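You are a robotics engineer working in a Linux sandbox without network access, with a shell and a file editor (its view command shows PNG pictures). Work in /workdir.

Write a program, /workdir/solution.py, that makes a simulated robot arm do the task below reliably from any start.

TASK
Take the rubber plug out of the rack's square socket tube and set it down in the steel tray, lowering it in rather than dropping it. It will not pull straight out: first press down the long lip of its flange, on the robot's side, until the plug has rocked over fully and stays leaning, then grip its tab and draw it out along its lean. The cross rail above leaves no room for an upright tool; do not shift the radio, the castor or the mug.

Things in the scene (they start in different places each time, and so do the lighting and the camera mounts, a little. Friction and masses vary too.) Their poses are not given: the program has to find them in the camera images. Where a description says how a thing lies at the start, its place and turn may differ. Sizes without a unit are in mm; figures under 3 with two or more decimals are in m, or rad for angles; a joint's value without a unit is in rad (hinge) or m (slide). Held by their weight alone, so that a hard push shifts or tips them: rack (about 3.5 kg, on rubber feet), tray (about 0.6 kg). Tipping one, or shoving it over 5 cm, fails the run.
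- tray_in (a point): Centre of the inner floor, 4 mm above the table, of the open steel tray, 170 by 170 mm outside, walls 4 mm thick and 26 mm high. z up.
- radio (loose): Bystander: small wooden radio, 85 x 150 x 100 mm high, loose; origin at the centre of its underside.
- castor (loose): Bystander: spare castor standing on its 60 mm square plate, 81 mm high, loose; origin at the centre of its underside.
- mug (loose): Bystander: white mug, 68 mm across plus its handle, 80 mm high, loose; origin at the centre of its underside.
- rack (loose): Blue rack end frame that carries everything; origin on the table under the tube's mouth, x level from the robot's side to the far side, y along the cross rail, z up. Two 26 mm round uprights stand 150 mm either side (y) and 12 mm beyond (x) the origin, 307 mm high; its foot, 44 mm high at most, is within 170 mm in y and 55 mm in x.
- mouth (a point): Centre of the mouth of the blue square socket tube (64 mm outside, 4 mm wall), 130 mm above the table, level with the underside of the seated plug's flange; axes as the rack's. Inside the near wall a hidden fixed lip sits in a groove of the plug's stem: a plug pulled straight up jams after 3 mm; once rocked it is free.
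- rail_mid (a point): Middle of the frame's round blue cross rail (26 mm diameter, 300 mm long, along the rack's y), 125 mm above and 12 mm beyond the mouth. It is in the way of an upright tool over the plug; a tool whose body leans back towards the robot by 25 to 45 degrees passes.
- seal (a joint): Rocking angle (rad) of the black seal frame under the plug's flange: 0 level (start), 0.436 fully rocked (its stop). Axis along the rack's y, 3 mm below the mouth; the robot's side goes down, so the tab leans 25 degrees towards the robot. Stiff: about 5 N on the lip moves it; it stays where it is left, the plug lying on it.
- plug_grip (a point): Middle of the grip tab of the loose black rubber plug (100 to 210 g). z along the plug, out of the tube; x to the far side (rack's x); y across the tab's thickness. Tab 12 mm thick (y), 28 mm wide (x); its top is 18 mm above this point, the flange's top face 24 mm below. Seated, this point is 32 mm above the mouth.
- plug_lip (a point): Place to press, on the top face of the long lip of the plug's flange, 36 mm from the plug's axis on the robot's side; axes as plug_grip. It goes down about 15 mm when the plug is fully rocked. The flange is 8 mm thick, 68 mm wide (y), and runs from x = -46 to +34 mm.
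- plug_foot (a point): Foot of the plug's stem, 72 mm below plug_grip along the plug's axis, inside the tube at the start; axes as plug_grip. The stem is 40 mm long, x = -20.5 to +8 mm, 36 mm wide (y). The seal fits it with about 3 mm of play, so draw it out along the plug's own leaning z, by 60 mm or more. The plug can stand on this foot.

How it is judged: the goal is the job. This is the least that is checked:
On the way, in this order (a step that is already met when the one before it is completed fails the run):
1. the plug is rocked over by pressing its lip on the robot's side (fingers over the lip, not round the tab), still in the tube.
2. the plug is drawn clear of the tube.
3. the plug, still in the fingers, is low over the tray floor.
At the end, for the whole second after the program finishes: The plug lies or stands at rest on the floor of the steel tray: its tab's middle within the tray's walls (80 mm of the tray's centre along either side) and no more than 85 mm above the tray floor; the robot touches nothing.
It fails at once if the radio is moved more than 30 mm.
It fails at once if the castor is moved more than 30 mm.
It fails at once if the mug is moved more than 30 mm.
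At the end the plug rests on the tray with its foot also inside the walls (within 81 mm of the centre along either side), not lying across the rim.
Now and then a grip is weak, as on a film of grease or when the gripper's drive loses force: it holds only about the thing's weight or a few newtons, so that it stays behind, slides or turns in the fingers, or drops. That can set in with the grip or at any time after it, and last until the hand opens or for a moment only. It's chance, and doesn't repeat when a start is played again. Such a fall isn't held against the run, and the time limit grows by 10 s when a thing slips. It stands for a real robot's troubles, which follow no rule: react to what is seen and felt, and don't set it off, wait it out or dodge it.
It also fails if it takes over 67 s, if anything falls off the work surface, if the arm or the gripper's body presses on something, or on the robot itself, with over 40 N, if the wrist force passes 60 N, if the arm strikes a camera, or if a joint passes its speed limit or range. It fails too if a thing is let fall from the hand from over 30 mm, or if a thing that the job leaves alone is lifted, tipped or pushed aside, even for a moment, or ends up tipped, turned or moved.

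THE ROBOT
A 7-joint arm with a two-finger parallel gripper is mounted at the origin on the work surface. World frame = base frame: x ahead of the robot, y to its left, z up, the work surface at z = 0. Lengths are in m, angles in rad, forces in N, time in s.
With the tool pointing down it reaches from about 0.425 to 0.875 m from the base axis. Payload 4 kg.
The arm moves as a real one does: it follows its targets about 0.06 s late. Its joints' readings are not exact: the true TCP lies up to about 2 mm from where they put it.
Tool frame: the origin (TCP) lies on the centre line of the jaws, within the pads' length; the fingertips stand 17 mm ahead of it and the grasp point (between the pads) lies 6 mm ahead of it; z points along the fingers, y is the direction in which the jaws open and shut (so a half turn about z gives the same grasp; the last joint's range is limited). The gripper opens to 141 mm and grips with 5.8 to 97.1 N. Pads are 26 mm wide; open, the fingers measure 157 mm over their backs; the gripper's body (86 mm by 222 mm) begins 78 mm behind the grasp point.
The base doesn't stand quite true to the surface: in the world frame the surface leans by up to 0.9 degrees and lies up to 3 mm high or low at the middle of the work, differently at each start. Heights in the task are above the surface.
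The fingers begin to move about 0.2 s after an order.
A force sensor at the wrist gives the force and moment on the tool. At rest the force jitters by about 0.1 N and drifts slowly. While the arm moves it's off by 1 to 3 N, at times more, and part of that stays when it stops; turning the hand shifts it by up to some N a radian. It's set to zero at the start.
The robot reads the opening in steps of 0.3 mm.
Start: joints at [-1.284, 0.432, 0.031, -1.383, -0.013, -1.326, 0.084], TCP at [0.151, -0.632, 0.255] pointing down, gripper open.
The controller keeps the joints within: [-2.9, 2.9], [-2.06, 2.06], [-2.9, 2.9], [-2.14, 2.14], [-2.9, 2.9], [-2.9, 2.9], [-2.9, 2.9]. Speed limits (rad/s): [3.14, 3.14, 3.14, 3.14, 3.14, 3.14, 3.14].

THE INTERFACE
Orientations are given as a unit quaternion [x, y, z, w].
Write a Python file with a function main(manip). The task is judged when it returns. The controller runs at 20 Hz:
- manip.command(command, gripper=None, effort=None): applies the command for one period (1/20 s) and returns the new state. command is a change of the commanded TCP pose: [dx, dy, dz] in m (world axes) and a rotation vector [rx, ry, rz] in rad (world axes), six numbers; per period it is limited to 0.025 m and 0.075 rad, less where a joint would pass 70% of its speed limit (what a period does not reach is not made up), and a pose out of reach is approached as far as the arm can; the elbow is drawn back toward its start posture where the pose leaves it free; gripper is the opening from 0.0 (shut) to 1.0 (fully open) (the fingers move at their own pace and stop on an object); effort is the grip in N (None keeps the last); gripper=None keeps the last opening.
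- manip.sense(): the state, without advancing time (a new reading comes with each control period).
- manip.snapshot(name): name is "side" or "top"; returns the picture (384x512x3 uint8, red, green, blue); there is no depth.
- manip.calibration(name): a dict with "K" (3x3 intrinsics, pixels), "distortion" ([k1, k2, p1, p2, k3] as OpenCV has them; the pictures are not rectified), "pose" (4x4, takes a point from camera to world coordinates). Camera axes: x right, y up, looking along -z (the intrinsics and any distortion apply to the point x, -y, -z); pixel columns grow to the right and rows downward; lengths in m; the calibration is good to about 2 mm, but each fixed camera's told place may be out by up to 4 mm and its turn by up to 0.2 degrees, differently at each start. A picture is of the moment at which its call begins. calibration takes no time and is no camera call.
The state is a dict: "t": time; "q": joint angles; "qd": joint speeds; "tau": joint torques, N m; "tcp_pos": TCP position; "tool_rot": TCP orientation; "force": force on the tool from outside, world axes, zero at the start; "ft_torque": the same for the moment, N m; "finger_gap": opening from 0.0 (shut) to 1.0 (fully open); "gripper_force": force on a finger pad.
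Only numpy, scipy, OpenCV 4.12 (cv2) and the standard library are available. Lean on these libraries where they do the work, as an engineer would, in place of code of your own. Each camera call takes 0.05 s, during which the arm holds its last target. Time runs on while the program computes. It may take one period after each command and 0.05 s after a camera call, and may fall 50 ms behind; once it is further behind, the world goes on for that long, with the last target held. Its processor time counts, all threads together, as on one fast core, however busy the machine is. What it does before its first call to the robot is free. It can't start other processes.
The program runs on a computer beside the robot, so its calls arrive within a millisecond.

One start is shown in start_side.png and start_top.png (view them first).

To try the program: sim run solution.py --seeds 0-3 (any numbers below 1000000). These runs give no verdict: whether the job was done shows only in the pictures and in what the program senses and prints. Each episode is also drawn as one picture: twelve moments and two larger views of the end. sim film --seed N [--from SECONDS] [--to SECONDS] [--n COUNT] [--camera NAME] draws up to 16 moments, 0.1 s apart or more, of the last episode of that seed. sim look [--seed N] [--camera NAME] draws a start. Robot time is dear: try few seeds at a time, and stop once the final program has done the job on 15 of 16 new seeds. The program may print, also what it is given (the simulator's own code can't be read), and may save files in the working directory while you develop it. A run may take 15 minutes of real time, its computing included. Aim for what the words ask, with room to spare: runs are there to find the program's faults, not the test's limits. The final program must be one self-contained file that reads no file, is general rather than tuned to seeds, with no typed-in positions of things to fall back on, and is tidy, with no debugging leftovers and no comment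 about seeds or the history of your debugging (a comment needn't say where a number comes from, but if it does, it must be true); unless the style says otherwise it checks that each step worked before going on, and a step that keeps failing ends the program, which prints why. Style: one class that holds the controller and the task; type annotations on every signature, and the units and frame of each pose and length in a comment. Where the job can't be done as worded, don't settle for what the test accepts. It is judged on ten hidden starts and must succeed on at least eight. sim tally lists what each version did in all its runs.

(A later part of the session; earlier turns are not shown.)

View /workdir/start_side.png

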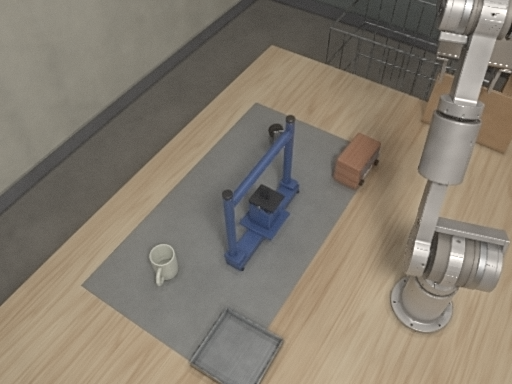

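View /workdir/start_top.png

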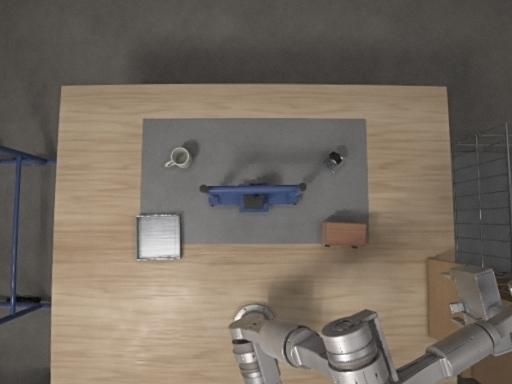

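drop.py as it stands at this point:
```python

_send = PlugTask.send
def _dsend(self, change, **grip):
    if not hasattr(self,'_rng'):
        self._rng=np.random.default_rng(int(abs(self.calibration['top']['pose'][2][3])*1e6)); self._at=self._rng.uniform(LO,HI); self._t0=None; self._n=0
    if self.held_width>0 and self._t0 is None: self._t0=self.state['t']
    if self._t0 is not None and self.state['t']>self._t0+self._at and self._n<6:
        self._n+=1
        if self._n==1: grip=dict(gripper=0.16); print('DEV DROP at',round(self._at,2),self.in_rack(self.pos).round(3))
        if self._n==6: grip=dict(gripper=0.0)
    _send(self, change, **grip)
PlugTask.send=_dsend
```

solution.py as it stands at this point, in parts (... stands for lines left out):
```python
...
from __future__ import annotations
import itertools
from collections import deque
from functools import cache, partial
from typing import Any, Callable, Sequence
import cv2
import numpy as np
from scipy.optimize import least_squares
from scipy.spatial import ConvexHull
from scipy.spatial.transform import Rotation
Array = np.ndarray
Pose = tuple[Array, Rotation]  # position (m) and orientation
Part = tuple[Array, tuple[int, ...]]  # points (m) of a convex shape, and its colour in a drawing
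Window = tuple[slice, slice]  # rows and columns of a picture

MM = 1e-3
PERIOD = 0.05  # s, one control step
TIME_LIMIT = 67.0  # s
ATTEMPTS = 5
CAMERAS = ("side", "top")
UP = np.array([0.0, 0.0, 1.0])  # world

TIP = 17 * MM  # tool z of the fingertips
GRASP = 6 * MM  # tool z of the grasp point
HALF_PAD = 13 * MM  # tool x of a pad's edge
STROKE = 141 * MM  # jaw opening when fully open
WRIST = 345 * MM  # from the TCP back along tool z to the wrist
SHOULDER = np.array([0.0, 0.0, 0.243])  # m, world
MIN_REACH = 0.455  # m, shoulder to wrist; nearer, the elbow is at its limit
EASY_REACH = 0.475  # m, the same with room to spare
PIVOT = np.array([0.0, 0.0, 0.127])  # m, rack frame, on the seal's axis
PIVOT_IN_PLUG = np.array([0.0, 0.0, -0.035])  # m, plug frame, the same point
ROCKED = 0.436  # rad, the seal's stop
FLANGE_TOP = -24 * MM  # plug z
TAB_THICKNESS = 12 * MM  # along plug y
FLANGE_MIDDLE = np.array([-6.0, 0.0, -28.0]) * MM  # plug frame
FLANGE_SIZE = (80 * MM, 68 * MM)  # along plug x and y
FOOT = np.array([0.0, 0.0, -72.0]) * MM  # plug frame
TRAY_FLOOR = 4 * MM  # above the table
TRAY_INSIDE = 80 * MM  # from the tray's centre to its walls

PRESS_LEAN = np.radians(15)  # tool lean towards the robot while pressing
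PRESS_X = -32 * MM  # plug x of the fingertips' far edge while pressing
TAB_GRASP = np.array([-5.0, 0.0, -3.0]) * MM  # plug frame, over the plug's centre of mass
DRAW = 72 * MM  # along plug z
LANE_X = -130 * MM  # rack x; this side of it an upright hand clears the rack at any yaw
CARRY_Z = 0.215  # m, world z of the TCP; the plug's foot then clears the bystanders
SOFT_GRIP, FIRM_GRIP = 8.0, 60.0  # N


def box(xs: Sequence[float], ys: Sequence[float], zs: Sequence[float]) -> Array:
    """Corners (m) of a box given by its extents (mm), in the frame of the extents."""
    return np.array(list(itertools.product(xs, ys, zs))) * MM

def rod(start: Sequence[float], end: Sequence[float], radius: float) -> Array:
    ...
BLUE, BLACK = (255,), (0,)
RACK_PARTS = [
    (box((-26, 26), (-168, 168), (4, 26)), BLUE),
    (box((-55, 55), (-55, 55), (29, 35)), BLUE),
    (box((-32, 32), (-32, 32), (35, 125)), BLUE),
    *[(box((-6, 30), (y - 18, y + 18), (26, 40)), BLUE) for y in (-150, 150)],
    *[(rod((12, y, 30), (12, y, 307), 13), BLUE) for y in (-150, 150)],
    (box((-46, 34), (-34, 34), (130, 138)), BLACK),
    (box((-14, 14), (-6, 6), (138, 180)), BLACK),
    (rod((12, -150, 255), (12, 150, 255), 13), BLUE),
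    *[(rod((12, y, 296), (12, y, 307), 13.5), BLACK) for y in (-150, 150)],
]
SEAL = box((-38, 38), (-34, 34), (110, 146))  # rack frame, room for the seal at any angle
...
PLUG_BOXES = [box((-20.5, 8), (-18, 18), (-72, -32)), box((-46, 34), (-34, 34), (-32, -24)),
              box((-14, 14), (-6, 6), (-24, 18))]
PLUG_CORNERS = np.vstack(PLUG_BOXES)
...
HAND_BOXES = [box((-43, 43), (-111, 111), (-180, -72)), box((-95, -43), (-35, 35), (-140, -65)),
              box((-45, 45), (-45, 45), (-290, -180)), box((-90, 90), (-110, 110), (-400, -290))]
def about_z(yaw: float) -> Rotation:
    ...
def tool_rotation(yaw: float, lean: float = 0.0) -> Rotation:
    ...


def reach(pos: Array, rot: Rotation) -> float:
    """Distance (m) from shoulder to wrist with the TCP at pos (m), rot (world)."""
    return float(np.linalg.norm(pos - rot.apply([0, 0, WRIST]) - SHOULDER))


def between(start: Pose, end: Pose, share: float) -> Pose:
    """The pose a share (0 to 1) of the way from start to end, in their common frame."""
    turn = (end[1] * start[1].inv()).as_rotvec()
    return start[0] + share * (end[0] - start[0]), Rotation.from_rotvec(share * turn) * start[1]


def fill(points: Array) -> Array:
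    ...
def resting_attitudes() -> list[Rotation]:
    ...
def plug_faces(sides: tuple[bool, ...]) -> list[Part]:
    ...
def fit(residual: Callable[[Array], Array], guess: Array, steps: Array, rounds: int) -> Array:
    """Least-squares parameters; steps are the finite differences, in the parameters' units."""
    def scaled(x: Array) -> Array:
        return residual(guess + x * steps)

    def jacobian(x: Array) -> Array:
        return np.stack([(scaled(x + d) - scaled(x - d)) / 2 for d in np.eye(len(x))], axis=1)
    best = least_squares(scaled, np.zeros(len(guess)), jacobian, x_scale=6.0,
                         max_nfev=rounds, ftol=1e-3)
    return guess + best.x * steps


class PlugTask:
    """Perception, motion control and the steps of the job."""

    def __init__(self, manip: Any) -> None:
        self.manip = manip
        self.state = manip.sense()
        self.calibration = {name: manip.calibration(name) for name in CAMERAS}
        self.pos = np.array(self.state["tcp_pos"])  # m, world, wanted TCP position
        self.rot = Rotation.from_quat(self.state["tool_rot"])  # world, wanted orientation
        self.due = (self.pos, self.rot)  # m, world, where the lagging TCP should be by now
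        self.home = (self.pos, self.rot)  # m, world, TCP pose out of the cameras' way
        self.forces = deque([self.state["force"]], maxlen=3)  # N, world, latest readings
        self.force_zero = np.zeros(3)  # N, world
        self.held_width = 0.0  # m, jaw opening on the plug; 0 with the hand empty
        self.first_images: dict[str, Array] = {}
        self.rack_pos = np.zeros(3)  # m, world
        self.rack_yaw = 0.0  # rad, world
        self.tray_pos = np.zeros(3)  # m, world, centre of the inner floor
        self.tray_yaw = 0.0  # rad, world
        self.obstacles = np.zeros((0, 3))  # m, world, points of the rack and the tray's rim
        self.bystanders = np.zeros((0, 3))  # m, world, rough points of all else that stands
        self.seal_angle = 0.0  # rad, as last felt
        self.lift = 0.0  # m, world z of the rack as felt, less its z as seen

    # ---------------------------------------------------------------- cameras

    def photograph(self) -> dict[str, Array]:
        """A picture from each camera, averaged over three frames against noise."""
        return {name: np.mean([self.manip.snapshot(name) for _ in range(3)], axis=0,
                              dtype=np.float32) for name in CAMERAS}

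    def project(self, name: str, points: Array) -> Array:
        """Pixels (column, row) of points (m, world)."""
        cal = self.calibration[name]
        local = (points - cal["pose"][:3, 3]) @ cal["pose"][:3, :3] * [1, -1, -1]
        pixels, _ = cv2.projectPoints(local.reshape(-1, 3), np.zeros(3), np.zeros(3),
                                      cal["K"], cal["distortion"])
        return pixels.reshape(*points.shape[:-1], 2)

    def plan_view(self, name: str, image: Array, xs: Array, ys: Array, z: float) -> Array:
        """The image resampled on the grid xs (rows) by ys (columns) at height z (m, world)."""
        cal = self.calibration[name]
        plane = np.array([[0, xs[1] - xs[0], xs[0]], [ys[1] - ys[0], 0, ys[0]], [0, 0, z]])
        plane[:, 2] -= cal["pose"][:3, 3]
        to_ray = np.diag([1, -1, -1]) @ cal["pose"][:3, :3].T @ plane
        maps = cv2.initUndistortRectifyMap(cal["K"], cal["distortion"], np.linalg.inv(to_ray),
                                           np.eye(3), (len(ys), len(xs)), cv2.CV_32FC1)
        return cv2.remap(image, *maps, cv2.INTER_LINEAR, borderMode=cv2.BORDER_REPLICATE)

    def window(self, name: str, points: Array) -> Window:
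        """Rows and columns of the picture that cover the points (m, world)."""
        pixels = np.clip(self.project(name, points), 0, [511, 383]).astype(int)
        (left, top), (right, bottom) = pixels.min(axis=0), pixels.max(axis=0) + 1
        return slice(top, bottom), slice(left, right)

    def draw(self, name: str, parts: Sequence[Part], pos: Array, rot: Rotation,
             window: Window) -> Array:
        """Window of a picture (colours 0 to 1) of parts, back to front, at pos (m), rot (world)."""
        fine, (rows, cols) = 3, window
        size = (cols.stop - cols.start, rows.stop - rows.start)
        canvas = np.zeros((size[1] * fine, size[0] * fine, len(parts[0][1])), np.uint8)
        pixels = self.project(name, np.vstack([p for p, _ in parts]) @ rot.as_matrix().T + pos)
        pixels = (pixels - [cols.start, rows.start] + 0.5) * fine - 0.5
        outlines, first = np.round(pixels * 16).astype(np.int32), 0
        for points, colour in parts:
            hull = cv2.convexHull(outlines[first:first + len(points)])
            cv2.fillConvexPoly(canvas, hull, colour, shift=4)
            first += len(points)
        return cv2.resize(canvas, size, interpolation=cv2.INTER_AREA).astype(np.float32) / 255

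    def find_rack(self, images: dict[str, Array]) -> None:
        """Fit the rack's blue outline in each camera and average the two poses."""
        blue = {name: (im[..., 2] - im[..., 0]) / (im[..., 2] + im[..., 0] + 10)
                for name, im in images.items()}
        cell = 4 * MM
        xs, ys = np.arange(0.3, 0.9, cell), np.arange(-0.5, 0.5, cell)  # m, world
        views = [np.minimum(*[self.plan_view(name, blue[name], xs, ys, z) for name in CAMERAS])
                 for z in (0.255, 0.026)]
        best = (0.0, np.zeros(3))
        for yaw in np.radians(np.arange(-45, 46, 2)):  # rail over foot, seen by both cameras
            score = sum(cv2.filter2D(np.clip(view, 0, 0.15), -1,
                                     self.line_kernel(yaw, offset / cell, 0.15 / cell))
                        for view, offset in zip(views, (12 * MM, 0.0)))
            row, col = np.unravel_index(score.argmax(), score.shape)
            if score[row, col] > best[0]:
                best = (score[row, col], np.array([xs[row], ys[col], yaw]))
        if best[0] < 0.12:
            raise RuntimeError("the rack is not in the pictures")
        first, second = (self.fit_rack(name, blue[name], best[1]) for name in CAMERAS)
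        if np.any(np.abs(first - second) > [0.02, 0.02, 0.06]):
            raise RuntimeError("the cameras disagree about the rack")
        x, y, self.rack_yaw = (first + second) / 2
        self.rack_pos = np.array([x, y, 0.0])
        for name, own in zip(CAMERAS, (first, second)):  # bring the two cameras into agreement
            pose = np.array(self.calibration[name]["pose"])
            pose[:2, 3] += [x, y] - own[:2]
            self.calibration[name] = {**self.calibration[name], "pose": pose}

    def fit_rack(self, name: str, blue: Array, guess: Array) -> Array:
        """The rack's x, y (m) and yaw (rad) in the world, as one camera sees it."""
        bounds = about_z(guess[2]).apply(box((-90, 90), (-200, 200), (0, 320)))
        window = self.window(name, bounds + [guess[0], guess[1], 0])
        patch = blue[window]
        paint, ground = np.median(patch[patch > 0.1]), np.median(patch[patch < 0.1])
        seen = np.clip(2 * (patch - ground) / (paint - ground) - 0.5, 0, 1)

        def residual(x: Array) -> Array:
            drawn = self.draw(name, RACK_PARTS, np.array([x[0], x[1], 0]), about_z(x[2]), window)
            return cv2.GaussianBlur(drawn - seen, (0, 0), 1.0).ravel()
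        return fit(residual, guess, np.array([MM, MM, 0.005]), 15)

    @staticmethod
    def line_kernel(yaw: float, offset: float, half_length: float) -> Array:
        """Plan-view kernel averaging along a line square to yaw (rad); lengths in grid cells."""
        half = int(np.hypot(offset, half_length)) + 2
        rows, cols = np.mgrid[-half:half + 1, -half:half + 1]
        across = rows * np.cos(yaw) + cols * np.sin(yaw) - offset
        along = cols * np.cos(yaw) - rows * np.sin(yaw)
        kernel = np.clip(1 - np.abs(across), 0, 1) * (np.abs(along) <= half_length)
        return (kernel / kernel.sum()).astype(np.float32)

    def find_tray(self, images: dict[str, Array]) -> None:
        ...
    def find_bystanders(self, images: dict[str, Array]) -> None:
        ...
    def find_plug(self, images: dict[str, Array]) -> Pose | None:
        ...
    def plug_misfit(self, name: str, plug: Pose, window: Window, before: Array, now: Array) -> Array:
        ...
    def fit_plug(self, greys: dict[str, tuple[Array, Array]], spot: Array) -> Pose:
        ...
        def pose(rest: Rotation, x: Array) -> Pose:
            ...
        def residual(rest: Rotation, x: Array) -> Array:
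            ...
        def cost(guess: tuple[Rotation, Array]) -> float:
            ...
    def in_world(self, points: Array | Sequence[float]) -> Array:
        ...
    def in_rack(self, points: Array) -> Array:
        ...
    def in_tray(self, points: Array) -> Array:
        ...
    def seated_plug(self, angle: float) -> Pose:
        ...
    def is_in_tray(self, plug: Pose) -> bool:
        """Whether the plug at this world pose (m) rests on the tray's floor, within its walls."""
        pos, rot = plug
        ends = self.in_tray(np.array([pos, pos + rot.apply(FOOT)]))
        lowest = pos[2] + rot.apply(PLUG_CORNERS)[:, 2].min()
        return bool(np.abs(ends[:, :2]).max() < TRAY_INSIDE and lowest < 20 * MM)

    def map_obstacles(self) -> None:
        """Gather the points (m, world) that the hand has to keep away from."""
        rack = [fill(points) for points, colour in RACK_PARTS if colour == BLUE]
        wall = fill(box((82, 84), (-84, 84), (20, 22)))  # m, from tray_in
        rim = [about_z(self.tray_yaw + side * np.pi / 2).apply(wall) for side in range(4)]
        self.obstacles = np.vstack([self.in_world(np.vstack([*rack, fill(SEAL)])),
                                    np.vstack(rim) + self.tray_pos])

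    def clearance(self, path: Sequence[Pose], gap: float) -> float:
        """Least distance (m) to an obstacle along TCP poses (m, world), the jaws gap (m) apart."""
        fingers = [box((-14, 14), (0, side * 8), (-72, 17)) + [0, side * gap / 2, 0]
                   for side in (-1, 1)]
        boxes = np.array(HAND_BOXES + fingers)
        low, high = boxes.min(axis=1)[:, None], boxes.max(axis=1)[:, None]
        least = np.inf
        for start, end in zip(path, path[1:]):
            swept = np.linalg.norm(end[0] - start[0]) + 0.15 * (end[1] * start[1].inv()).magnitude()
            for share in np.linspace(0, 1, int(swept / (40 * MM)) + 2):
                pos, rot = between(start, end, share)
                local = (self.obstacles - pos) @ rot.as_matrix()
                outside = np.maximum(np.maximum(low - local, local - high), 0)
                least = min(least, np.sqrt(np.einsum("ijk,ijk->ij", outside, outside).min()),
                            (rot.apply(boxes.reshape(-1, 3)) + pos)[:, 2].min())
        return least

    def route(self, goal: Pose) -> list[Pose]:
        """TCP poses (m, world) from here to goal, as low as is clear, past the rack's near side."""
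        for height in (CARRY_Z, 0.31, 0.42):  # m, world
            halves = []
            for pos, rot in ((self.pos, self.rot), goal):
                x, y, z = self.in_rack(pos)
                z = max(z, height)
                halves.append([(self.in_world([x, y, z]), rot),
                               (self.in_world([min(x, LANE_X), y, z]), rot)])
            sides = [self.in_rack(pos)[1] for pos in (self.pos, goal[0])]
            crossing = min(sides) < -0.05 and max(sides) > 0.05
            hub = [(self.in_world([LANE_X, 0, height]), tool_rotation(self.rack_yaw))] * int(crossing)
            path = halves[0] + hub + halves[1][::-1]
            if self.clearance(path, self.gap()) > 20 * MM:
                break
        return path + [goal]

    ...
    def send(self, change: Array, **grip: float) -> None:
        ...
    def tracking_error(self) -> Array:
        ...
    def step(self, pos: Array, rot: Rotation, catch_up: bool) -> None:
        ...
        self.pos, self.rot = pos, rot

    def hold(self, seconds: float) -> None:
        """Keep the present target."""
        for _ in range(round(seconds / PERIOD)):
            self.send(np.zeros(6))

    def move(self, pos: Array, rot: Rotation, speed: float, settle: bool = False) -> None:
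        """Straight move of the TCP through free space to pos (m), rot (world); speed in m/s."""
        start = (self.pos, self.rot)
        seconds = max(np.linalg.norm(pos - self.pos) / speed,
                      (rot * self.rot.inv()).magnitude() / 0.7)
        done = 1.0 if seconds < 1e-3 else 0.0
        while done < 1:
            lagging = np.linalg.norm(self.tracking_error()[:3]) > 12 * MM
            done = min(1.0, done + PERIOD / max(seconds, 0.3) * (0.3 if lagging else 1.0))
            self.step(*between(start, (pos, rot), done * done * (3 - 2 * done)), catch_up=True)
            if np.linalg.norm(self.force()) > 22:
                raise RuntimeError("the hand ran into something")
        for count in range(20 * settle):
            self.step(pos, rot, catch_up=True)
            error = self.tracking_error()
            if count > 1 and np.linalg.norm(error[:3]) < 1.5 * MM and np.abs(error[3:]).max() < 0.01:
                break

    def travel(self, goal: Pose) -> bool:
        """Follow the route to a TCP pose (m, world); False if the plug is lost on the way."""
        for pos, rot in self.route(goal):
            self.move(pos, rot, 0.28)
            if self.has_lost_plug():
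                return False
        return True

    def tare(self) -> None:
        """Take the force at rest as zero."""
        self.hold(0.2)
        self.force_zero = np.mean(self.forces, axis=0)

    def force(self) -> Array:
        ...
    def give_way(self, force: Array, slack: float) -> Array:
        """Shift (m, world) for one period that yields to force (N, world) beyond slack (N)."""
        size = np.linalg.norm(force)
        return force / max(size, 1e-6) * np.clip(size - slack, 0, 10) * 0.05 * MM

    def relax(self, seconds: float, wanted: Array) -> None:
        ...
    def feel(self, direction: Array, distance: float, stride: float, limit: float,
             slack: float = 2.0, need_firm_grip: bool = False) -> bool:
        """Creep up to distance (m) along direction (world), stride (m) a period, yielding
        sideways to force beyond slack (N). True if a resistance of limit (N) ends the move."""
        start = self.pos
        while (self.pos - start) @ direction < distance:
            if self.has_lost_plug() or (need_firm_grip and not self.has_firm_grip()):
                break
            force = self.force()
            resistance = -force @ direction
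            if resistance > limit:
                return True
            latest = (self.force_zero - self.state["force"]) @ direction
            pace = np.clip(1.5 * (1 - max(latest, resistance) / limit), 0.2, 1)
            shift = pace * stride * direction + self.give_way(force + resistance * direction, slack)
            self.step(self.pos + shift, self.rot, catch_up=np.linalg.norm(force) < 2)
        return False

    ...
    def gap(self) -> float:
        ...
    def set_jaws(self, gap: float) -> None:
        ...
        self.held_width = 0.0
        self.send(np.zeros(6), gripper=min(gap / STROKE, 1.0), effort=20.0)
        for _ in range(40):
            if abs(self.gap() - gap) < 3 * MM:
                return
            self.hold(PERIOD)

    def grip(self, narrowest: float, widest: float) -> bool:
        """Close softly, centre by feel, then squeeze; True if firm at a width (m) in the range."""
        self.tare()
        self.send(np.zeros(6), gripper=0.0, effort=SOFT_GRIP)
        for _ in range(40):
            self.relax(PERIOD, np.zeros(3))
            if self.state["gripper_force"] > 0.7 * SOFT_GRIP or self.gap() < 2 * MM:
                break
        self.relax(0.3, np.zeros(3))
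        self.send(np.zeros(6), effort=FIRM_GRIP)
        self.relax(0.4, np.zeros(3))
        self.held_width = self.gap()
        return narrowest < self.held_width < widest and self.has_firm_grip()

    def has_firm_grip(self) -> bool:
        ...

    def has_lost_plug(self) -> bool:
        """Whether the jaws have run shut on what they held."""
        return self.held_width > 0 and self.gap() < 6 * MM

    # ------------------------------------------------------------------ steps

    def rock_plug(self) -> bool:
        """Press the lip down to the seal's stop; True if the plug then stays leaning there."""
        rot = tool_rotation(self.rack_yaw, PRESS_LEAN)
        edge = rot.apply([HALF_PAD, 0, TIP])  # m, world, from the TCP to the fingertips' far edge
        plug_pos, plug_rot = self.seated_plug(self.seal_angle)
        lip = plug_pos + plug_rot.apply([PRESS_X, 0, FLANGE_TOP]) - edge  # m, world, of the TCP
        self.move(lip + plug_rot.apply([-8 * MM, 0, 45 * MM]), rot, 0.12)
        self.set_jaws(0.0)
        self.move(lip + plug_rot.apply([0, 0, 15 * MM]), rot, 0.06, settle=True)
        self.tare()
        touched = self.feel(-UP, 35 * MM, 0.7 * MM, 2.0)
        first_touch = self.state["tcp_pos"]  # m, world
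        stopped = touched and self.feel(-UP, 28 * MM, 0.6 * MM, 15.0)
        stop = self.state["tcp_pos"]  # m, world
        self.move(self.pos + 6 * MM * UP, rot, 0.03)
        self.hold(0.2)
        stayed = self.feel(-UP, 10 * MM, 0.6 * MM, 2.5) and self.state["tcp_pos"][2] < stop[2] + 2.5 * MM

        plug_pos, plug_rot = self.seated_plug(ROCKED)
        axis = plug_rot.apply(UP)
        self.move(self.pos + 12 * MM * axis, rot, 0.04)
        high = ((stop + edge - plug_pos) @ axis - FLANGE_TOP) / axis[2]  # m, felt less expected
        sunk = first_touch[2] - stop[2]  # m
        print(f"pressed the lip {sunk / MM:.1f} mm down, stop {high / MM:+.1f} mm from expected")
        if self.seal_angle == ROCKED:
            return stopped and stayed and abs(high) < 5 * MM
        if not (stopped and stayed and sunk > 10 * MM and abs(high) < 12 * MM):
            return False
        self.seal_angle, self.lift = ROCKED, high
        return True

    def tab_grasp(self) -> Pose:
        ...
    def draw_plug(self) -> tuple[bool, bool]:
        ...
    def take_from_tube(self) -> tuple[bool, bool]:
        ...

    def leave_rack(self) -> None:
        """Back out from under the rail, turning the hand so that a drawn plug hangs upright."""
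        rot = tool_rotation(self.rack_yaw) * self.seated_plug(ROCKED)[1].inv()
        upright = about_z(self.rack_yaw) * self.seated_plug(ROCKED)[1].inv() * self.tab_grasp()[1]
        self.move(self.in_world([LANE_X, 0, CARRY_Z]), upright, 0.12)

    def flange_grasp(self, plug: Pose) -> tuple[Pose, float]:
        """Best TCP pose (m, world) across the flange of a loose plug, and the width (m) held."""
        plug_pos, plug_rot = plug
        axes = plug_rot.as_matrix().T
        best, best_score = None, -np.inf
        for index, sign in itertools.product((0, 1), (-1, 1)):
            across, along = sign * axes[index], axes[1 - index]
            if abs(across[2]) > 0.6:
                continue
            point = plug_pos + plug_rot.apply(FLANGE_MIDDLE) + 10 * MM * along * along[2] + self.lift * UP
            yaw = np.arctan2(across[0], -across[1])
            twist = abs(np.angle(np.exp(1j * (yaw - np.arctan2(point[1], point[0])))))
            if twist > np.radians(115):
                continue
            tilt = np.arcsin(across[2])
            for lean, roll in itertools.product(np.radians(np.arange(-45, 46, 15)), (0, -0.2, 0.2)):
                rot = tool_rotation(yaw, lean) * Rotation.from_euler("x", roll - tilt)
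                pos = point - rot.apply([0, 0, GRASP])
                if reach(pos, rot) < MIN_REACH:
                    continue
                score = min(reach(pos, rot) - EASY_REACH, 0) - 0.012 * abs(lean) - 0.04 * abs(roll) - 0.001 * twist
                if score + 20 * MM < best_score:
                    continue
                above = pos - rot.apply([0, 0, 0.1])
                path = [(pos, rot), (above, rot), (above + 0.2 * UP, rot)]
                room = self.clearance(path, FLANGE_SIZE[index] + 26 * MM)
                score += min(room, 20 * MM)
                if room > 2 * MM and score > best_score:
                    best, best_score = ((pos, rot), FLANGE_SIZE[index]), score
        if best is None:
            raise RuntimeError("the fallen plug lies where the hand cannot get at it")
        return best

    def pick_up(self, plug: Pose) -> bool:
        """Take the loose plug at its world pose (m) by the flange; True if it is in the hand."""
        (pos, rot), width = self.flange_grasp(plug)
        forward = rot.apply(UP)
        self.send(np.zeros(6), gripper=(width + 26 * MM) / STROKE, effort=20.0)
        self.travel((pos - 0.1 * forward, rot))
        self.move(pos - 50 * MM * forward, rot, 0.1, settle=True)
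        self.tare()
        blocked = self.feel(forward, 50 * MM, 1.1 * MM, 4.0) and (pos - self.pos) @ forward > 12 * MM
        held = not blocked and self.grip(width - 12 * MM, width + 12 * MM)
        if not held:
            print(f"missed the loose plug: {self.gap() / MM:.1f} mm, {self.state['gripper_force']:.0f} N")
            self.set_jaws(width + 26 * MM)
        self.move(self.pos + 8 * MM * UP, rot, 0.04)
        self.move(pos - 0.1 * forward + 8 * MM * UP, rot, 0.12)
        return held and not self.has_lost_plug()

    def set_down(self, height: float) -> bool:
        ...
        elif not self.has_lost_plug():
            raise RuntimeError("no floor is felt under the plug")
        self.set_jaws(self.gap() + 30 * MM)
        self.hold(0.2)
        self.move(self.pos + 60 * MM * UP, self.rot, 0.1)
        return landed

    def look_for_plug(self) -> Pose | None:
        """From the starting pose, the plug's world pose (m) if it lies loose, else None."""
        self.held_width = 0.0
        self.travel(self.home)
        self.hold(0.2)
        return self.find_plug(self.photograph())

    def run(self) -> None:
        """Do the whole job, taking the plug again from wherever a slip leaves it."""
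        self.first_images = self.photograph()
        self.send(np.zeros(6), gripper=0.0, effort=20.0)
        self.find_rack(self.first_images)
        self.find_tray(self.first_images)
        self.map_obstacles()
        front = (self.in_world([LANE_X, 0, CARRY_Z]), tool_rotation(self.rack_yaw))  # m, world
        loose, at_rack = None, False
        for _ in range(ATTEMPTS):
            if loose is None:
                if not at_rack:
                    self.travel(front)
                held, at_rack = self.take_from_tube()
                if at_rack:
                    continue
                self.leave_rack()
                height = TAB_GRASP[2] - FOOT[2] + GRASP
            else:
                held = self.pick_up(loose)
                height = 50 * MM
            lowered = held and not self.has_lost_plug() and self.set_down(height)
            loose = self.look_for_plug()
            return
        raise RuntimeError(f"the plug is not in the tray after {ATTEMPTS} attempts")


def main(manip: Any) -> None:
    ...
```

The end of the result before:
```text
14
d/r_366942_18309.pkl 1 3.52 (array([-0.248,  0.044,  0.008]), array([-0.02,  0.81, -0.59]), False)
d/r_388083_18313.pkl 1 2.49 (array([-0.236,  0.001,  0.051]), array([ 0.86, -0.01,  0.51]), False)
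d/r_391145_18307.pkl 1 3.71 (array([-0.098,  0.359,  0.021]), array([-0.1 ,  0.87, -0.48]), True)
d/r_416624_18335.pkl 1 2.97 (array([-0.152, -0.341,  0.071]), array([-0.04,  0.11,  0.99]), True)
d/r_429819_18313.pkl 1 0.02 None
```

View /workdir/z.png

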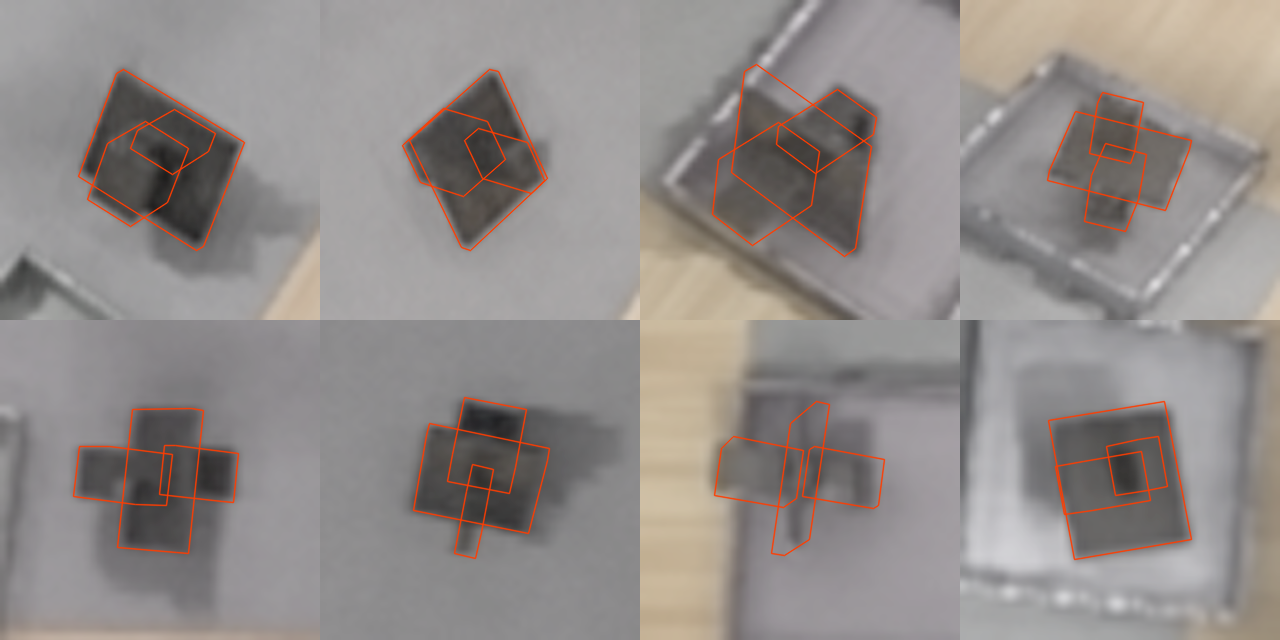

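```bash
cd /workdir; python3 - <<'E'
s=open('solution.py').read()
def rep(a,b,new):
    global s
    i=s.index(a); j=s.index(b,i); s=s[:i]+new+s[j:]
def sub(a,b):
    global s
    assert s.count(a)==1,(a,s.count(a)); s=s.replace(a,b)
sub("TRAY_INSIDE = 80 * MM  # from the tray's centre to its walls","TRAY_INSIDE = 72 * MM  # from the tray's centre, safely within its walls")
sub("DRAW = 72 * MM  # along plug z\n","DRAW = 76 * MM  # along plug z\nENGAGED = 34 * MM  # drawn less than this, the stem is still guided by the seal\n")
sub("SOFT_GRIP, FIRM","CLEAR_GAP = 26 * MM  # the jaws open this much wider than what they go round\nSOFT_GRIP, FIRM")
sub("FOOT = np","PLUG_WEIGHT = 1.5  # N, middle of its range\nFOOT = np")
sub("ATTEMPTS = 5","ATTEMPTS = 4")
sub("        self.seal_angle = 0.0  # rad, as last felt\n","        self.seal_angle = 0.0  # rad, where the seal was last left\n")
sub('''    def clearance(self, path: Sequence[Pose], gap: float) -> float:
        """Least distance (m) to an obstacle along TCP poses (m, world), the jaws gap (m) apart."""
''','''    @staticmethod
    def clearance(path: Sequence[Pose], gap: float, points: Array) -> float:
        """Least distance (m) from the hand, its jaws gap (m) apart, to the table or to the
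        points (m, world) along a path of TCP poses (m, world)."""
''')
sub("local = (self.obstacles - pos)","local = (points - pos)")
sub('''                least = min(least, np.sqrt(np.einsum("ijk,ijk->ij", outside, outside).min()),
                            (rot.apply(boxes.reshape(-1, 3)) + pos)[:, 2].min())
        return least
''','''                squares = np.einsum("ijk,ijk->ij", outside, outside)
                lowest = pos[2] + rot.apply(boxes.reshape(-1, 3))[:, 2].min()
                least = min(least, np.sqrt(squares.min(initial=1.0)), lowest)
        return least

    def merit(self, path: Sequence[Pose], gap: float) -> float:
        """Room (m) for a path of TCP poses (m, world) that starts low; -inf if it is barred."""
        room = self.clearance(path, gap, self.obstacles)
        if room < 2 * MM or reach(*path[0]) < MIN_REACH:
            return -np.inf
        return (min(room, 20 * MM) + min(self.clearance(path, gap, self.bystanders), 20 * MM)
                + min(reach(*path[0]) - EASY_REACH, 0))
''')
sub("self.clearance(path, self.gap()) > 20","self.clearance(path, self.gap(), self.obstacles) > 20")
rep("    def move(","    def tare(",'''    def move(self, pos: Array, rot: Rotation, speed: float, settle: bool = False) -> None:
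        """Straight move of the TCP through free space to pos (m), rot (world) at a mean speed
        (m/s). It is cut short if the plug drops out of the fingers."""
        start = (self.pos, self.rot)
        length, angle = np.linalg.norm(pos - self.pos), (rot * self.rot.inv()).magnitude()
        seconds = max(length / speed, angle / 0.8, np.sqrt(6 * length / ACCELERATION), PERIOD)
        force_limit = np.linalg.norm(self.force()) + 20  # N
        done = 0.0
        while done < 1 and not self.has_lost_plug():
            lagging = np.linalg.norm(self.tracking_error()[:3]) > 12 * MM
            done = min(1.0, done + PERIOD / seconds * (0.3 if lagging else 1.0))
            self.step(*between(start, (pos, rot), done * done * (3 - 2 * done)), catch_up=True)
            if np.linalg.norm(self.force()) > force_limit:
                raise RuntimeError("the hand ran into something")
        for count in range(20 if settle else 0):
            self.step(self.pos, self.rot, catch_up=True)
            error = np.abs(self.tracking_error())
            if count > 1 and error[:3].max() < 1.2 * MM and error[3:].max() < 0.01:
                break

    def travel(self, goal: Pose) -> None:
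        """Follow the route to a TCP pose (m, world)."""
        for pos, rot in self.route(goal):
            self.move(pos, rot, 0.28)

''')
sub("ATTEMPTS = 4","ACCELERATION = 1.5  # m/s^2, of the TCP\nATTEMPTS = 4")
sub("/ limit), 0.2, 1)","/ limit), 0.3, 1)")
sub("0, 10) * 0.05 * MM","0, 10) * 0.06 * MM")
rep("    def rock_plug(","def main(",'''    def lip_pose(self, angle: float, above: float) -> Pose:
        """TCP pose (m, world) for pressing, above (m, plug z) the lip of a plug at angle (rad)."""
        rot = tool_rotation(self.rack_yaw, PRESS_LEAN)
        plug_pos, plug_rot = self.seated_plug(angle)
        edge = plug_pos + plug_rot.apply([PRESS_X, 0, FLANGE_TOP + above])  # m, world
        return edge - rot.apply([HALF_PAD, 0, TIP]), rot

    def height_over_lip(self) -> float:
        """Height (m, plug z) of the pressing fingertips over the lip of a seated, rocked plug."""
        return float((self.state["tcp_pos"] - self.lip_pose(ROCKED, 0.0)[0]) @ self.rocked_axis())

    def rocked_axis(self) -> Array:
        """The rocked plug's z, world."""
        return self.seated_plug(ROCKED)[1].apply(UP)

    def go_over_lip(self) -> None:
        """Bring the shut fingers to just above the level of the tab's top, over the lip."""
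        pos, rot = self.lip_pose(self.seal_angle, 45 * MM)
        self.move(pos - rot.apply([5 * MM, 0, 0]), rot, 0.12)
        self.set_jaws(0.0)

    def press_lip(self) -> bool:
        """Press the lip down; True if it gave way and came up against the seal's stop."""
        self.go_over_lip()
        self.move(*self.lip_pose(self.seal_angle, 16 * MM), 0.06, settle=True)
        self.tare()
        touched = self.feel(-UP, 30 * MM, 0.7 * MM, 2.0)
        stopped = touched and self.feel(-UP, 28 * MM, 0.6 * MM, 13.0)
        high = self.height_over_lip()
        self.move(self.pos + 6 * MM * self.rocked_axis(), self.rot, 0.03)
        if not stopped or not -10 * MM < high < 9 * MM:
            print(f"the lip did not come down to its stop ({high / MM:+.0f} mm)")
            return False
        self.seal_angle = ROCKED
        self.lift += high / np.cos(ROCKED)
        return True

    def touch_lip(self) -> float | None:
        """How far (m, plug z) the lip stands above its rocked seat; None if no lip is felt."""
        self.tare()
        axis = self.rocked_axis()
        if not self.feel(-axis, self.height_over_lip() + 5 * MM, 0.8 * MM, 2.5):
            print("no plug is felt in the tube")
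            return None
        proud = self.height_over_lip()
        self.move(self.pos + 11 * MM * axis, self.rot, 0.04)
        return proud

    def tab_grasp(self, proud: float) -> Pose:
        """TCP pose (m, world) on the tab of the rocked plug, proud (m, plug z) of its seat.
        The tool leans with the plug as far as the arm can fold."""
        plug_pos, plug_rot = self.seated_plug(ROCKED)
        for lean in np.radians([25, 24, 23, 22]):
            rot = tool_rotation(self.rack_yaw, lean)
            pos = plug_pos + plug_rot.apply(TAB_GRASP + proud * UP) - rot.apply([0, 0, GRASP])
            if reach(pos, rot) > EASY_REACH:
                break
        return pos, rot

    def draw_plug(self, proud: float) -> str:
        """Draw the plug, proud (m, plug z) of its seat, out: "held", "slipped" or "jammed"."""
        pos, rot = self.tab_grasp(proud)
        axis = self.rocked_axis()
        self.set_jaws(TAB_THICKNESS + CLEAR_GAP)
        self.move(pos, rot, 0.05, settle=True)
        outcome = "slipped"
        if self.grip(TAB_THICKNESS, 3 * MM):
            start = self.pos  # m, world
            self.force_zero = self.force_zero - PLUG_WEIGHT * UP
            off_the_wall = self.seated_plug(ROCKED)[1].apply([1.2 * MM, 0, 1.0 * MM])  # m, world
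            self.move(start + off_the_wall, rot, 0.01)
            jammed = self.feel(axis, ENGAGED - proud, 1.1 * MM, 9.0, slack=0.7, need_firm_grip=True)
            if not jammed and self.has_firm_grip() and not self.has_lost_plug():
                jammed = self.feel(axis, DRAW - ENGAGED, 1.6 * MM, 9.0)
                if not jammed and not self.has_lost_plug():
                    return "held"
            outcome = "jammed" if jammed else "slipped"
            self.feel(-axis, (self.pos - start) @ axis, 0.8 * MM, 3.0, slack=0.7)
        print(f"the tab {outcome}: jaws {self.gap() / MM:.0f} mm, {self.state['gripper_force']:.0f} N")
        self.set_jaws(TAB_THICKNESS + CLEAR_GAP)
        self.move(pos + DRAW * axis, rot, 0.1)
        return outcome

    def take_from_tube(self) -> bool:
        """Rock the plug and draw it out; True with it in the hand, hanging upright in the lane."""
        upright = tool_rotation(self.rack_yaw)
        front = self.in_world([LANE_X, 0, CARRY_Z])  # m, world
        self.travel((front, upright))
        outcome = "seated" if self.seal_angle == 0 else "slipped"
        for _ in range(ATTEMPTS):
            if outcome == "slipped":
                self.go_over_lip()
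                self.move(*self.lip_pose(ROCKED, 35 * MM), 0.06, settle=True)
            elif not self.press_lip():
                continue
            proud = self.touch_lip()
            if proud is None:
                self.move(*self.lip_pose(ROCKED, 45 * MM), 0.1)
                self.move(front, upright, 0.12)
                return False
            if outcome != "slipped" and proud > 4 * MM:
                print("the plug did not stay leaning")
                continue
            outcome = self.draw_plug(proud)
            if outcome == "held":
                straighten = about_z(self.rack_yaw) * self.seated_plug(ROCKED)[1].inv()
                self.move(front, straighten * self.rot, 0.12)
                return not self.has_lost_plug()
        raise RuntimeError(f"the plug would not come out of the tube in {ATTEMPTS} tries")

    def flange_grasp(self, plug: Pose) -> tuple[Pose, float]:
        """Best TCP pose (m, world) across the flange of a loose plug, and the width (m) held."""
        plug_pos, plug_rot = plug
        axes = plug_rot.as_matrix().T
        options = []  # (cost of an awkward hand (m), TCP pose, width)
        for index, sign in itertools.product((0, 1), (-1, 1)):
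            across, along = sign * axes[index], axes[1 - index]
            yaw = np.arctan2(across[0], -across[1])
            if abs(across[2]) > 0.7 or not turns_freely(plug_pos, tool_rotation(yaw)):
                continue
            point = (plug_pos + plug_rot.apply(FLANGE_MIDDLE)
                     + 10 * MM * along[2] * along + self.lift * UP)  # m, world
            for lean, roll in itertools.product(np.radians(np.arange(-45, 46, 15)), (0, -0.2, 0.2)):
                rot = (about_z(yaw) * Rotation.from_euler("x", roll - np.arcsin(across[2]))
                       * tool_rotation(0.0, lean))
                cost = 0.012 * abs(lean) + 0.05 * abs(roll) + 0.01 * abs(across[2]) + 0.001 * abs(yaw)
                options.append((cost, (point - rot.apply([0, 0, GRASP]), rot), FLANGE_SIZE[index]))

        def score(option: tuple[float, Pose, float]) -> float:
            cost, (pos, rot), width = option
            back = pos - rot.apply([0, 0, APPROACH])
            path = [(pos, rot), (back, rot), (back + 0.12 * UP, rot)]
            return self.merit(path, width + CLEAR_GAP) - cost
        best = max(options, key=score, default=None)
        if best is None or score(best) == -np.inf:
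            raise RuntimeError("the fallen plug lies where the hand cannot get at it")
        return best[1], best[2]

    def pick_up(self, grasp: Pose, width: float) -> bool:
        """Take a loose plug, width (m) across, at a TCP pose (m, world); True if it is held."""
        pos, rot = grasp
        forward = rot.apply(UP)
        self.send(np.zeros(6), gripper=(width + CLEAR_GAP) / STROKE, effort=20.0)
        self.travel((pos - APPROACH * forward, rot))
        self.move(pos - 45 * MM * forward, rot, 0.1, settle=True)
        self.tare()
        self.feel(forward, 45 * MM, 1.1 * MM, 4.0)
        held = (pos - self.pos) @ forward < 14 * MM and self.grip(width, 14 * MM)
        if not held:
            print(f"no hold on the flange: jaws {self.gap() / MM:.0f} mm, "
                  f"{self.state['gripper_force']:.0f} N")
            self.set_jaws(width + CLEAR_GAP)
        self.move(self.pos + 8 * MM * UP, rot, 0.04)
        self.move(pos - APPROACH * forward + 8 * MM * UP, rot, 0.12)
        return held and not self.has_lost_plug()

    def set_down(self, hang: float) -> bool:
        """Lower the plug, whose lowest point is hang (m) below the TCP, to the tray's floor.
        True if it was still in the fingers when the floor was felt."""
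        seat = self.tray_pos + (hang + self.lift) * UP  # m, world, of the TCP

        def score(turn: float) -> float:
            rot = about_z(turn) * self.rot
            if not turns_freely(seat, rot):
                return -np.inf
            return self.merit([(seat, rot), (seat + 0.15 * UP, rot)], self.gap()) - 0.004 * abs(turn)
        turn = max(np.radians(np.arange(-120, 121, 30)), key=score)
        if score(turn) == -np.inf:
            raise RuntimeError("there is no room for the hand over the tray")
        self.travel((seat + 40 * MM * UP, about_z(turn) * self.rot))
        self.move(self.pos, self.rot, 0.1, settle=True)
        self.tare()
        touched = self.feel(-UP, 58 * MM, 0.8 * MM, 3.0)
        self.relax(0.3, PLUG_WEIGHT * UP)
        if self.has_lost_plug():
            return False
        if not touched:
            raise RuntimeError("no floor is felt under the plug")
        self.set_jaws(self.gap() + CLEAR_GAP)
        self.hold(0.2)
        self.move(self.pos - self.rot.apply([0, 0, 60 * MM]), self.rot, 0.1)
        return True

    def look_for_plug(self) -> Pose | None:
        """From the starting pose, the plug's world pose (m) if it is seen lying loose."""
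        self.held_width = 0.0
        if self.in_rack(self.pos)[0] > LANE_X and abs(self.in_rack(self.pos)[1]) < 0.15:
            self.move(self.in_world([LANE_X, 0, CARRY_Z]), self.rot, 0.12)
        self.travel(self.home)
        self.hold(0.2)
        return self.find_plug(self.photograph())

    def run(self) -> None:
        """Do the whole job, taking the plug again from wherever a slip leaves it."""
        self.first_images = self.photograph()
        self.send(np.zeros(6), gripper=0.0, effort=20.0)
        self.find_rack(self.first_images)
        self.find_tray(self.first_images)
        self.find_bystanders(self.first_images)
        self.map_obstacles()
        loose = None  # the plug's world pose (m) once it has been seen outside the tube
        for _ in range(ATTEMPTS):
            if loose is None:
                held = self.take_from_tube()
                hang = TAB_GRASP[2] - FOOT[2] + GRASP
            else:
                grasp, width = self.flange_grasp(loose)
                held = self.pick_up(grasp, width)
                hang = grasp[0][2] - self.lift - lowest_point(loose)
            lowered = held and self.set_down(hang)
            if lowered and self.state["t"] > TIME_LIMIT - 12:
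                print("done: the plug is set down in the tray; no time is left for a last look")
                return
            loose = self.look_for_plug()
            if lowered and loose is None:
                raise RuntimeError("the plug was set down but is not seen in the tray")
            if lowered and self.is_in_tray(loose):
                print("done: the plug is seen at rest in the tray")
                return
            print("the plug has to be taken again")
        raise RuntimeError(f"the plug is not in the tray after {ATTEMPTS} attempts")


''')
sub('''    def grip(self, narrowest: float, widest: float) -> bool:
        """Close softly, centre by feel, then squeeze; True if firm at a width (m) in the range."""''','''    def grip(self, width: float, tolerance: float) -> bool:
        """Close softly, centre by feel, then squeeze; True if firm at width +- tolerance (m)."""''')
sub("narrowest < self.held_width < widest and","abs(self.held_width - width) < tolerance and")
sub('''        lowest = pos[2] + rot.apply(PLUG_CORNERS)[:, 2].min()
''','')
sub("TRAY_INSIDE and lowest <","TRAY_INSIDE and lowest_point(plug) <")
sub("def between(",'''def turns_freely(pos: Array, rot: Rotation) -> bool:
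    """Whether a TCP pose (m, world) keeps the last joint well inside its range."""
    heading = rot.apply([1, 0, 0])[:2]
    return bool(heading @ pos[:2] > -0.45 * np.linalg.norm(heading) * np.linalg.norm(pos[:2]))


def lowest_point(plug: Pose) -> float:
    """World z (m) of the lowest corner of the plug at a world pose (m)."""
    return float(plug[0][2] + plug[1].apply(PLUG_CORNERS)[:, 2].min())


def between(''')
sub("CLEAR_GAP = ","APPROACH = 90 * MM  # along tool z, to a loose plug\nCLEAR_GAP = ")
open('solution.py','w').write(s)
E
cat > drop.py <<'E'

_send = PlugTask.send
def _dsend(self, change, **grip):
    if not hasattr(self,'_rng'):
        self._rng=np.random.default_rng(int(abs(self.calibration['top']['pose'][2][3])*1e6)); self._at=self._rng.uniform(LO,HI); self._t0=None; self._n=0
    if self.held_width>0 and self._t0 is None: self._t0=self.state['t']
    if self._t0 is not None and self.state['t']>self._t0+self._at and self._n<6:
        self._n+=1
        if self._n==1: grip=dict(gripper=0.12); print('DEV DROP at',round(self._at,2),self.in_rack(self.pos).round(3))
        if self._n==6: grip=dict(gripper=0.0)
    _send(self, change, **grip)
PlugTask.send=_dsend
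E
cat > trace.py <<'E'

def _tr(name):
    f=getattr(PlugTask,name)
    def g(self,*a,**k):
        r=f(self,*a,**k); o=r
        if name=='look_for_plug' and r: o=('rack',self.in_rack(r[0]).round(3),'tray',self.in_tray(r[0]).round(3),'up',r[1].as_matrix()[2].round(2))
        if name=='flange_grasp': o=(r[0][0].round(3),np.degrees(r[0][1].as_euler('ZYX')).round(),r[1],round(reach(*r[0]),3))
        if name=='press_lip': o=(r,round(self.lift*1e3,1))
        if name=='touch_lip' and r: o=round(r*1e3,1)
        print('  %.1f'%self.state['t'],name,o); return r
    setattr(PlugTask,name,g)
for _n in 'press_lip touch_lip draw_plug flange_grasp pick_up set_down look_for_plug'.split(): _tr(_n)
E
mkdir -p old; mv d/r_* old; (cat solution.py; echo "LO,HI=1.2,5.5"; cat drop.py trace.py wrap.py) > dev.py; sim run dev.py --seeds 12-17
```

```text
seed 12: stopped at 67.00 s: out of time (67.0 s, 6.88 s of it while the program computed)
  peaks (forces smoothed over 0.04 s; joint_speed as a share of its limit): {'wrist_N': 32.14, 'joint_speed': 0.75}
  printed:
      9.3 press_lip (True, np.float64(0.3))
      10.3 touch_lip 0.4
    DEV DROP at 2.84 [-0.049 -0.     0.225]
      16.2 draw_plug held
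      20.3 look_for_plug ('rack', array([-0.126,  0.114,  0.038]), 'tray', array([ 0.087, -0.136,  0.034]), 'up', array([-0.  , -0.94,  0.35]))
    the plug has to be taken again
      20.3 flange_grasp (array([0.451, 0.226, 0.043]), array([-43., -15., 180.]), 0.08, 0.5)
    no hold on the flange: jaws 80 mm, 17 N
      34.3 pick_up False
      38.8 look_for_plug ('rack', array([-0.125,  0.115,  0.038]), 'tray', array([ 0.088, -0.135,  0.034]), 'up', array([-0.01, -0.93,  0.36]))
    the plug has to be taken again
      38.8 flange_grasp (array([0.452, 0.227, 0.043]), array([-43., -15., 179.]), 0.08, 0.504)
      56.8 pick_up True
seed 13: ran (59.98 s, 3.93 s of it while the program computed)
  peaks (forces smoothed over 0.04 s; joint_speed as a share of its limit): {'wrist_N': 13.56, 'joint_speed': 0.32}
  printed:
      9.8 press_lip (True, np.float64(-0.6))
    no plug is felt in the tube
      10.5 touch_lip None
      15.1 look_for_plug None
    the plug has to be taken again
      22.8 touch_lip 0.8
    DEV DROP at 2.5 [-0.045 -0.     0.214]
    the tab slipped: jaws 3 mm, 0 N
      29.3 draw_plug slipped
    no plug is felt in the tube
      33.6 touch_lip None
      38.2 look_for_plug ('rack', array([-0.275, -0.064,  0.046]), 'tray', array([-0.074, -0.187,  0.042]), 'up', array([-0.84, -0.  ,  0.55]))
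    the plug has to be taken again
      38.2 flange_grasp (array([0.368, 0.039, 0.047]), array([ 32.,  30., 180.]), 0.068, 0.54)
      50.1 pick_up True
      58.5 set_down True
    done: the plug is set down in the tray; no time is left for a last look
    d/r_423640_18650.pkl maxq [1.29 0.7  0.49 1.99 0.23 1.71 0.57] 24.79:16mm/1N 24.84:12mm/8N 25.19:12mm/60N 28.34:14mm/0N 48.33:68mm/8N 48.68:68mm/60N 57.33:68mm/20N 57.53:71mm/0N
seed 14: ran (26.15 s, 2.5 s of it while the program computed)
  peaks (forces smoothed over 0.04 s; joint_speed as a share of its limit): {'wrist_N': 13.6, 'joint_speed': 0.35}
  printed:
      8.8 press_lip (True, np.float64(-1.3))
      9.8 touch_lip 0.1
      15.7 draw_plug held
    DEV DROP at 4.53 [-0.152  0.184  0.215]
      18.4 set_down False
      22.7 look_for_plug ('rack', array([-0.147,  0.455,  0.011]), 'tray', array([-0.011,  0.111,  0.007]), 'up', array([-0.  , -0.83, -0.55]))
    the plug has to be taken again
    stopped: the fallen plug lies where the hand cannot get at it
    d/r_400102_18619.pkl maxq [1.28 0.55 0.63 2.09 0.26 1.35 0.77] 11.85:12mm/8N 12.20:12mm/60N 17.40:14mm/0N
seed 15: ran (56.37 s, 6.97 s of it while the program computed)
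  peaks (forces smoothed over 0.04 s; joint_speed as a share of its limit): {'wrist_N': 13.88, 'joint_speed': 0.37}
  printed:
      9.3 press_lip (True, np.float64(-5.5))
      10.2 touch_lip 1.2
    DEV DROP at 2.41 [-0.045 -0.     0.208]
    the tab slipped: jaws 3 mm, 0 N
      16.7 draw_plug slipped
    no plug is felt in the tube
      20.9 touch_lip None
      25.3 look_for_plug ('rack', array([-0.228, -0.075,  0.037]), 'tray', array([-0.032, -0.277,  0.033]), 'up', array([-0.03,  0.84,  0.55]))
    the plug has to be taken again
      25.3 flange_grasp (array([0.357, 0.078, 0.029]), array([  60.,   30., -178.]), 0.08, 0.512)
      37.3 pick_up True
      45.3 set_down True
      50.9 look_for_plug ('rack', array([-0.289,  0.22 ,  0.02 ]), 'tray', array([0.005, 0.021, 0.016]), 'up', array([-0.02,  0.85, -0.52]))
    done: the plug is seen at rest in the tray
    d/r_380538_18654.pkl maxq [1.28 0.68 0.72 2.09 0.37 1.7  0.84] 12.22:16mm/2N 12.28:12mm/8N 12.62:12mm/60N 15.72:14mm/0N 35.51:80mm/8N 35.86:80mm/60N 44.06:80mm/20N 44.26:83mm/0N
seed 16: ran (24.31 s, 3.81 s of it while the program computed)
  peaks (forces smoothed over 0.04 s; joint_speed as a share of its limit): {'wrist_N': 14.6, 'joint_speed': 0.42}
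  printed:
      8.5 press_lip (True, np.float64(3.9))
      9.4 touch_lip -0.2
    DEV DROP at 3.05 [-0.052  0.003  0.232]
      16.0 draw_plug held
      19.8 look_for_plug ('rack', array([-0.28 , -0.062,  0.043]), 'tray', array([-0.239, -0.427,  0.039]), 'up', array([ 0.83, -0.15,  0.54]))
    the plug has to be taken again
    stopped: the fallen plug lies where the hand cannot get at it
    d/r_393179_18650.pkl maxq [1.29 0.58 0.79 2.13 0.31 1.36 0.53] 11.97:22mm/1N 12.03:16mm/0N 12.07:12mm/8N 12.43:12mm/60N 16.12:14mm/0N
seed 17: ran (28.28 s, 2.88 s of it while the program computed)
  peaks (forces smoothed over 0.04 s; joint_speed as a share of its limit): {'wrist_N': 18.01, 'joint_speed': 0.31}
  printed:
      8.6 press_lip (True, np.float64(1.4))
      9.6 touch_lip 0.8
    DEV DROP at 1.96 [-0.039 -0.     0.201]
    the tab slipped: jaws 3 mm, 0 N
      15.7 draw_plug slipped
    no plug is felt in the tube
      20.0 touch_lip None
      24.4 look_for_plug ('rack', array([-0.114, -0.015,  0.014]), 'tray', array([ 0.132, -0.289,  0.01 ]), 'up', array([-0.02,  0.86, -0.51]))
    the plug has to be taken again
    stopped: the fallen plug lies where the hand cannot get at it
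    d/r_412577_18684.pkl maxq [1.28 0.54 0.55 2.04 0.23 1.35 0.54] 11.60:12mm/8N 11.95:12mm/60N 14.60:14mm/0N
seed 12 drawn, picture: /workdir/pics/film_30_12.png
seed 13 drawn, picture: /workdir/pics/film_30_13.png
seed 14 drawn, picture: /workdir/pics/film_30_14.png
seed 15 drawn, picture: /workdir/pics/film_30_15.png
seed 16 drawn, picture: /workdir/pics/film_30_16.png
seed 17 drawn, picture: /workdir/pics/film_30_17.png
6 run
```

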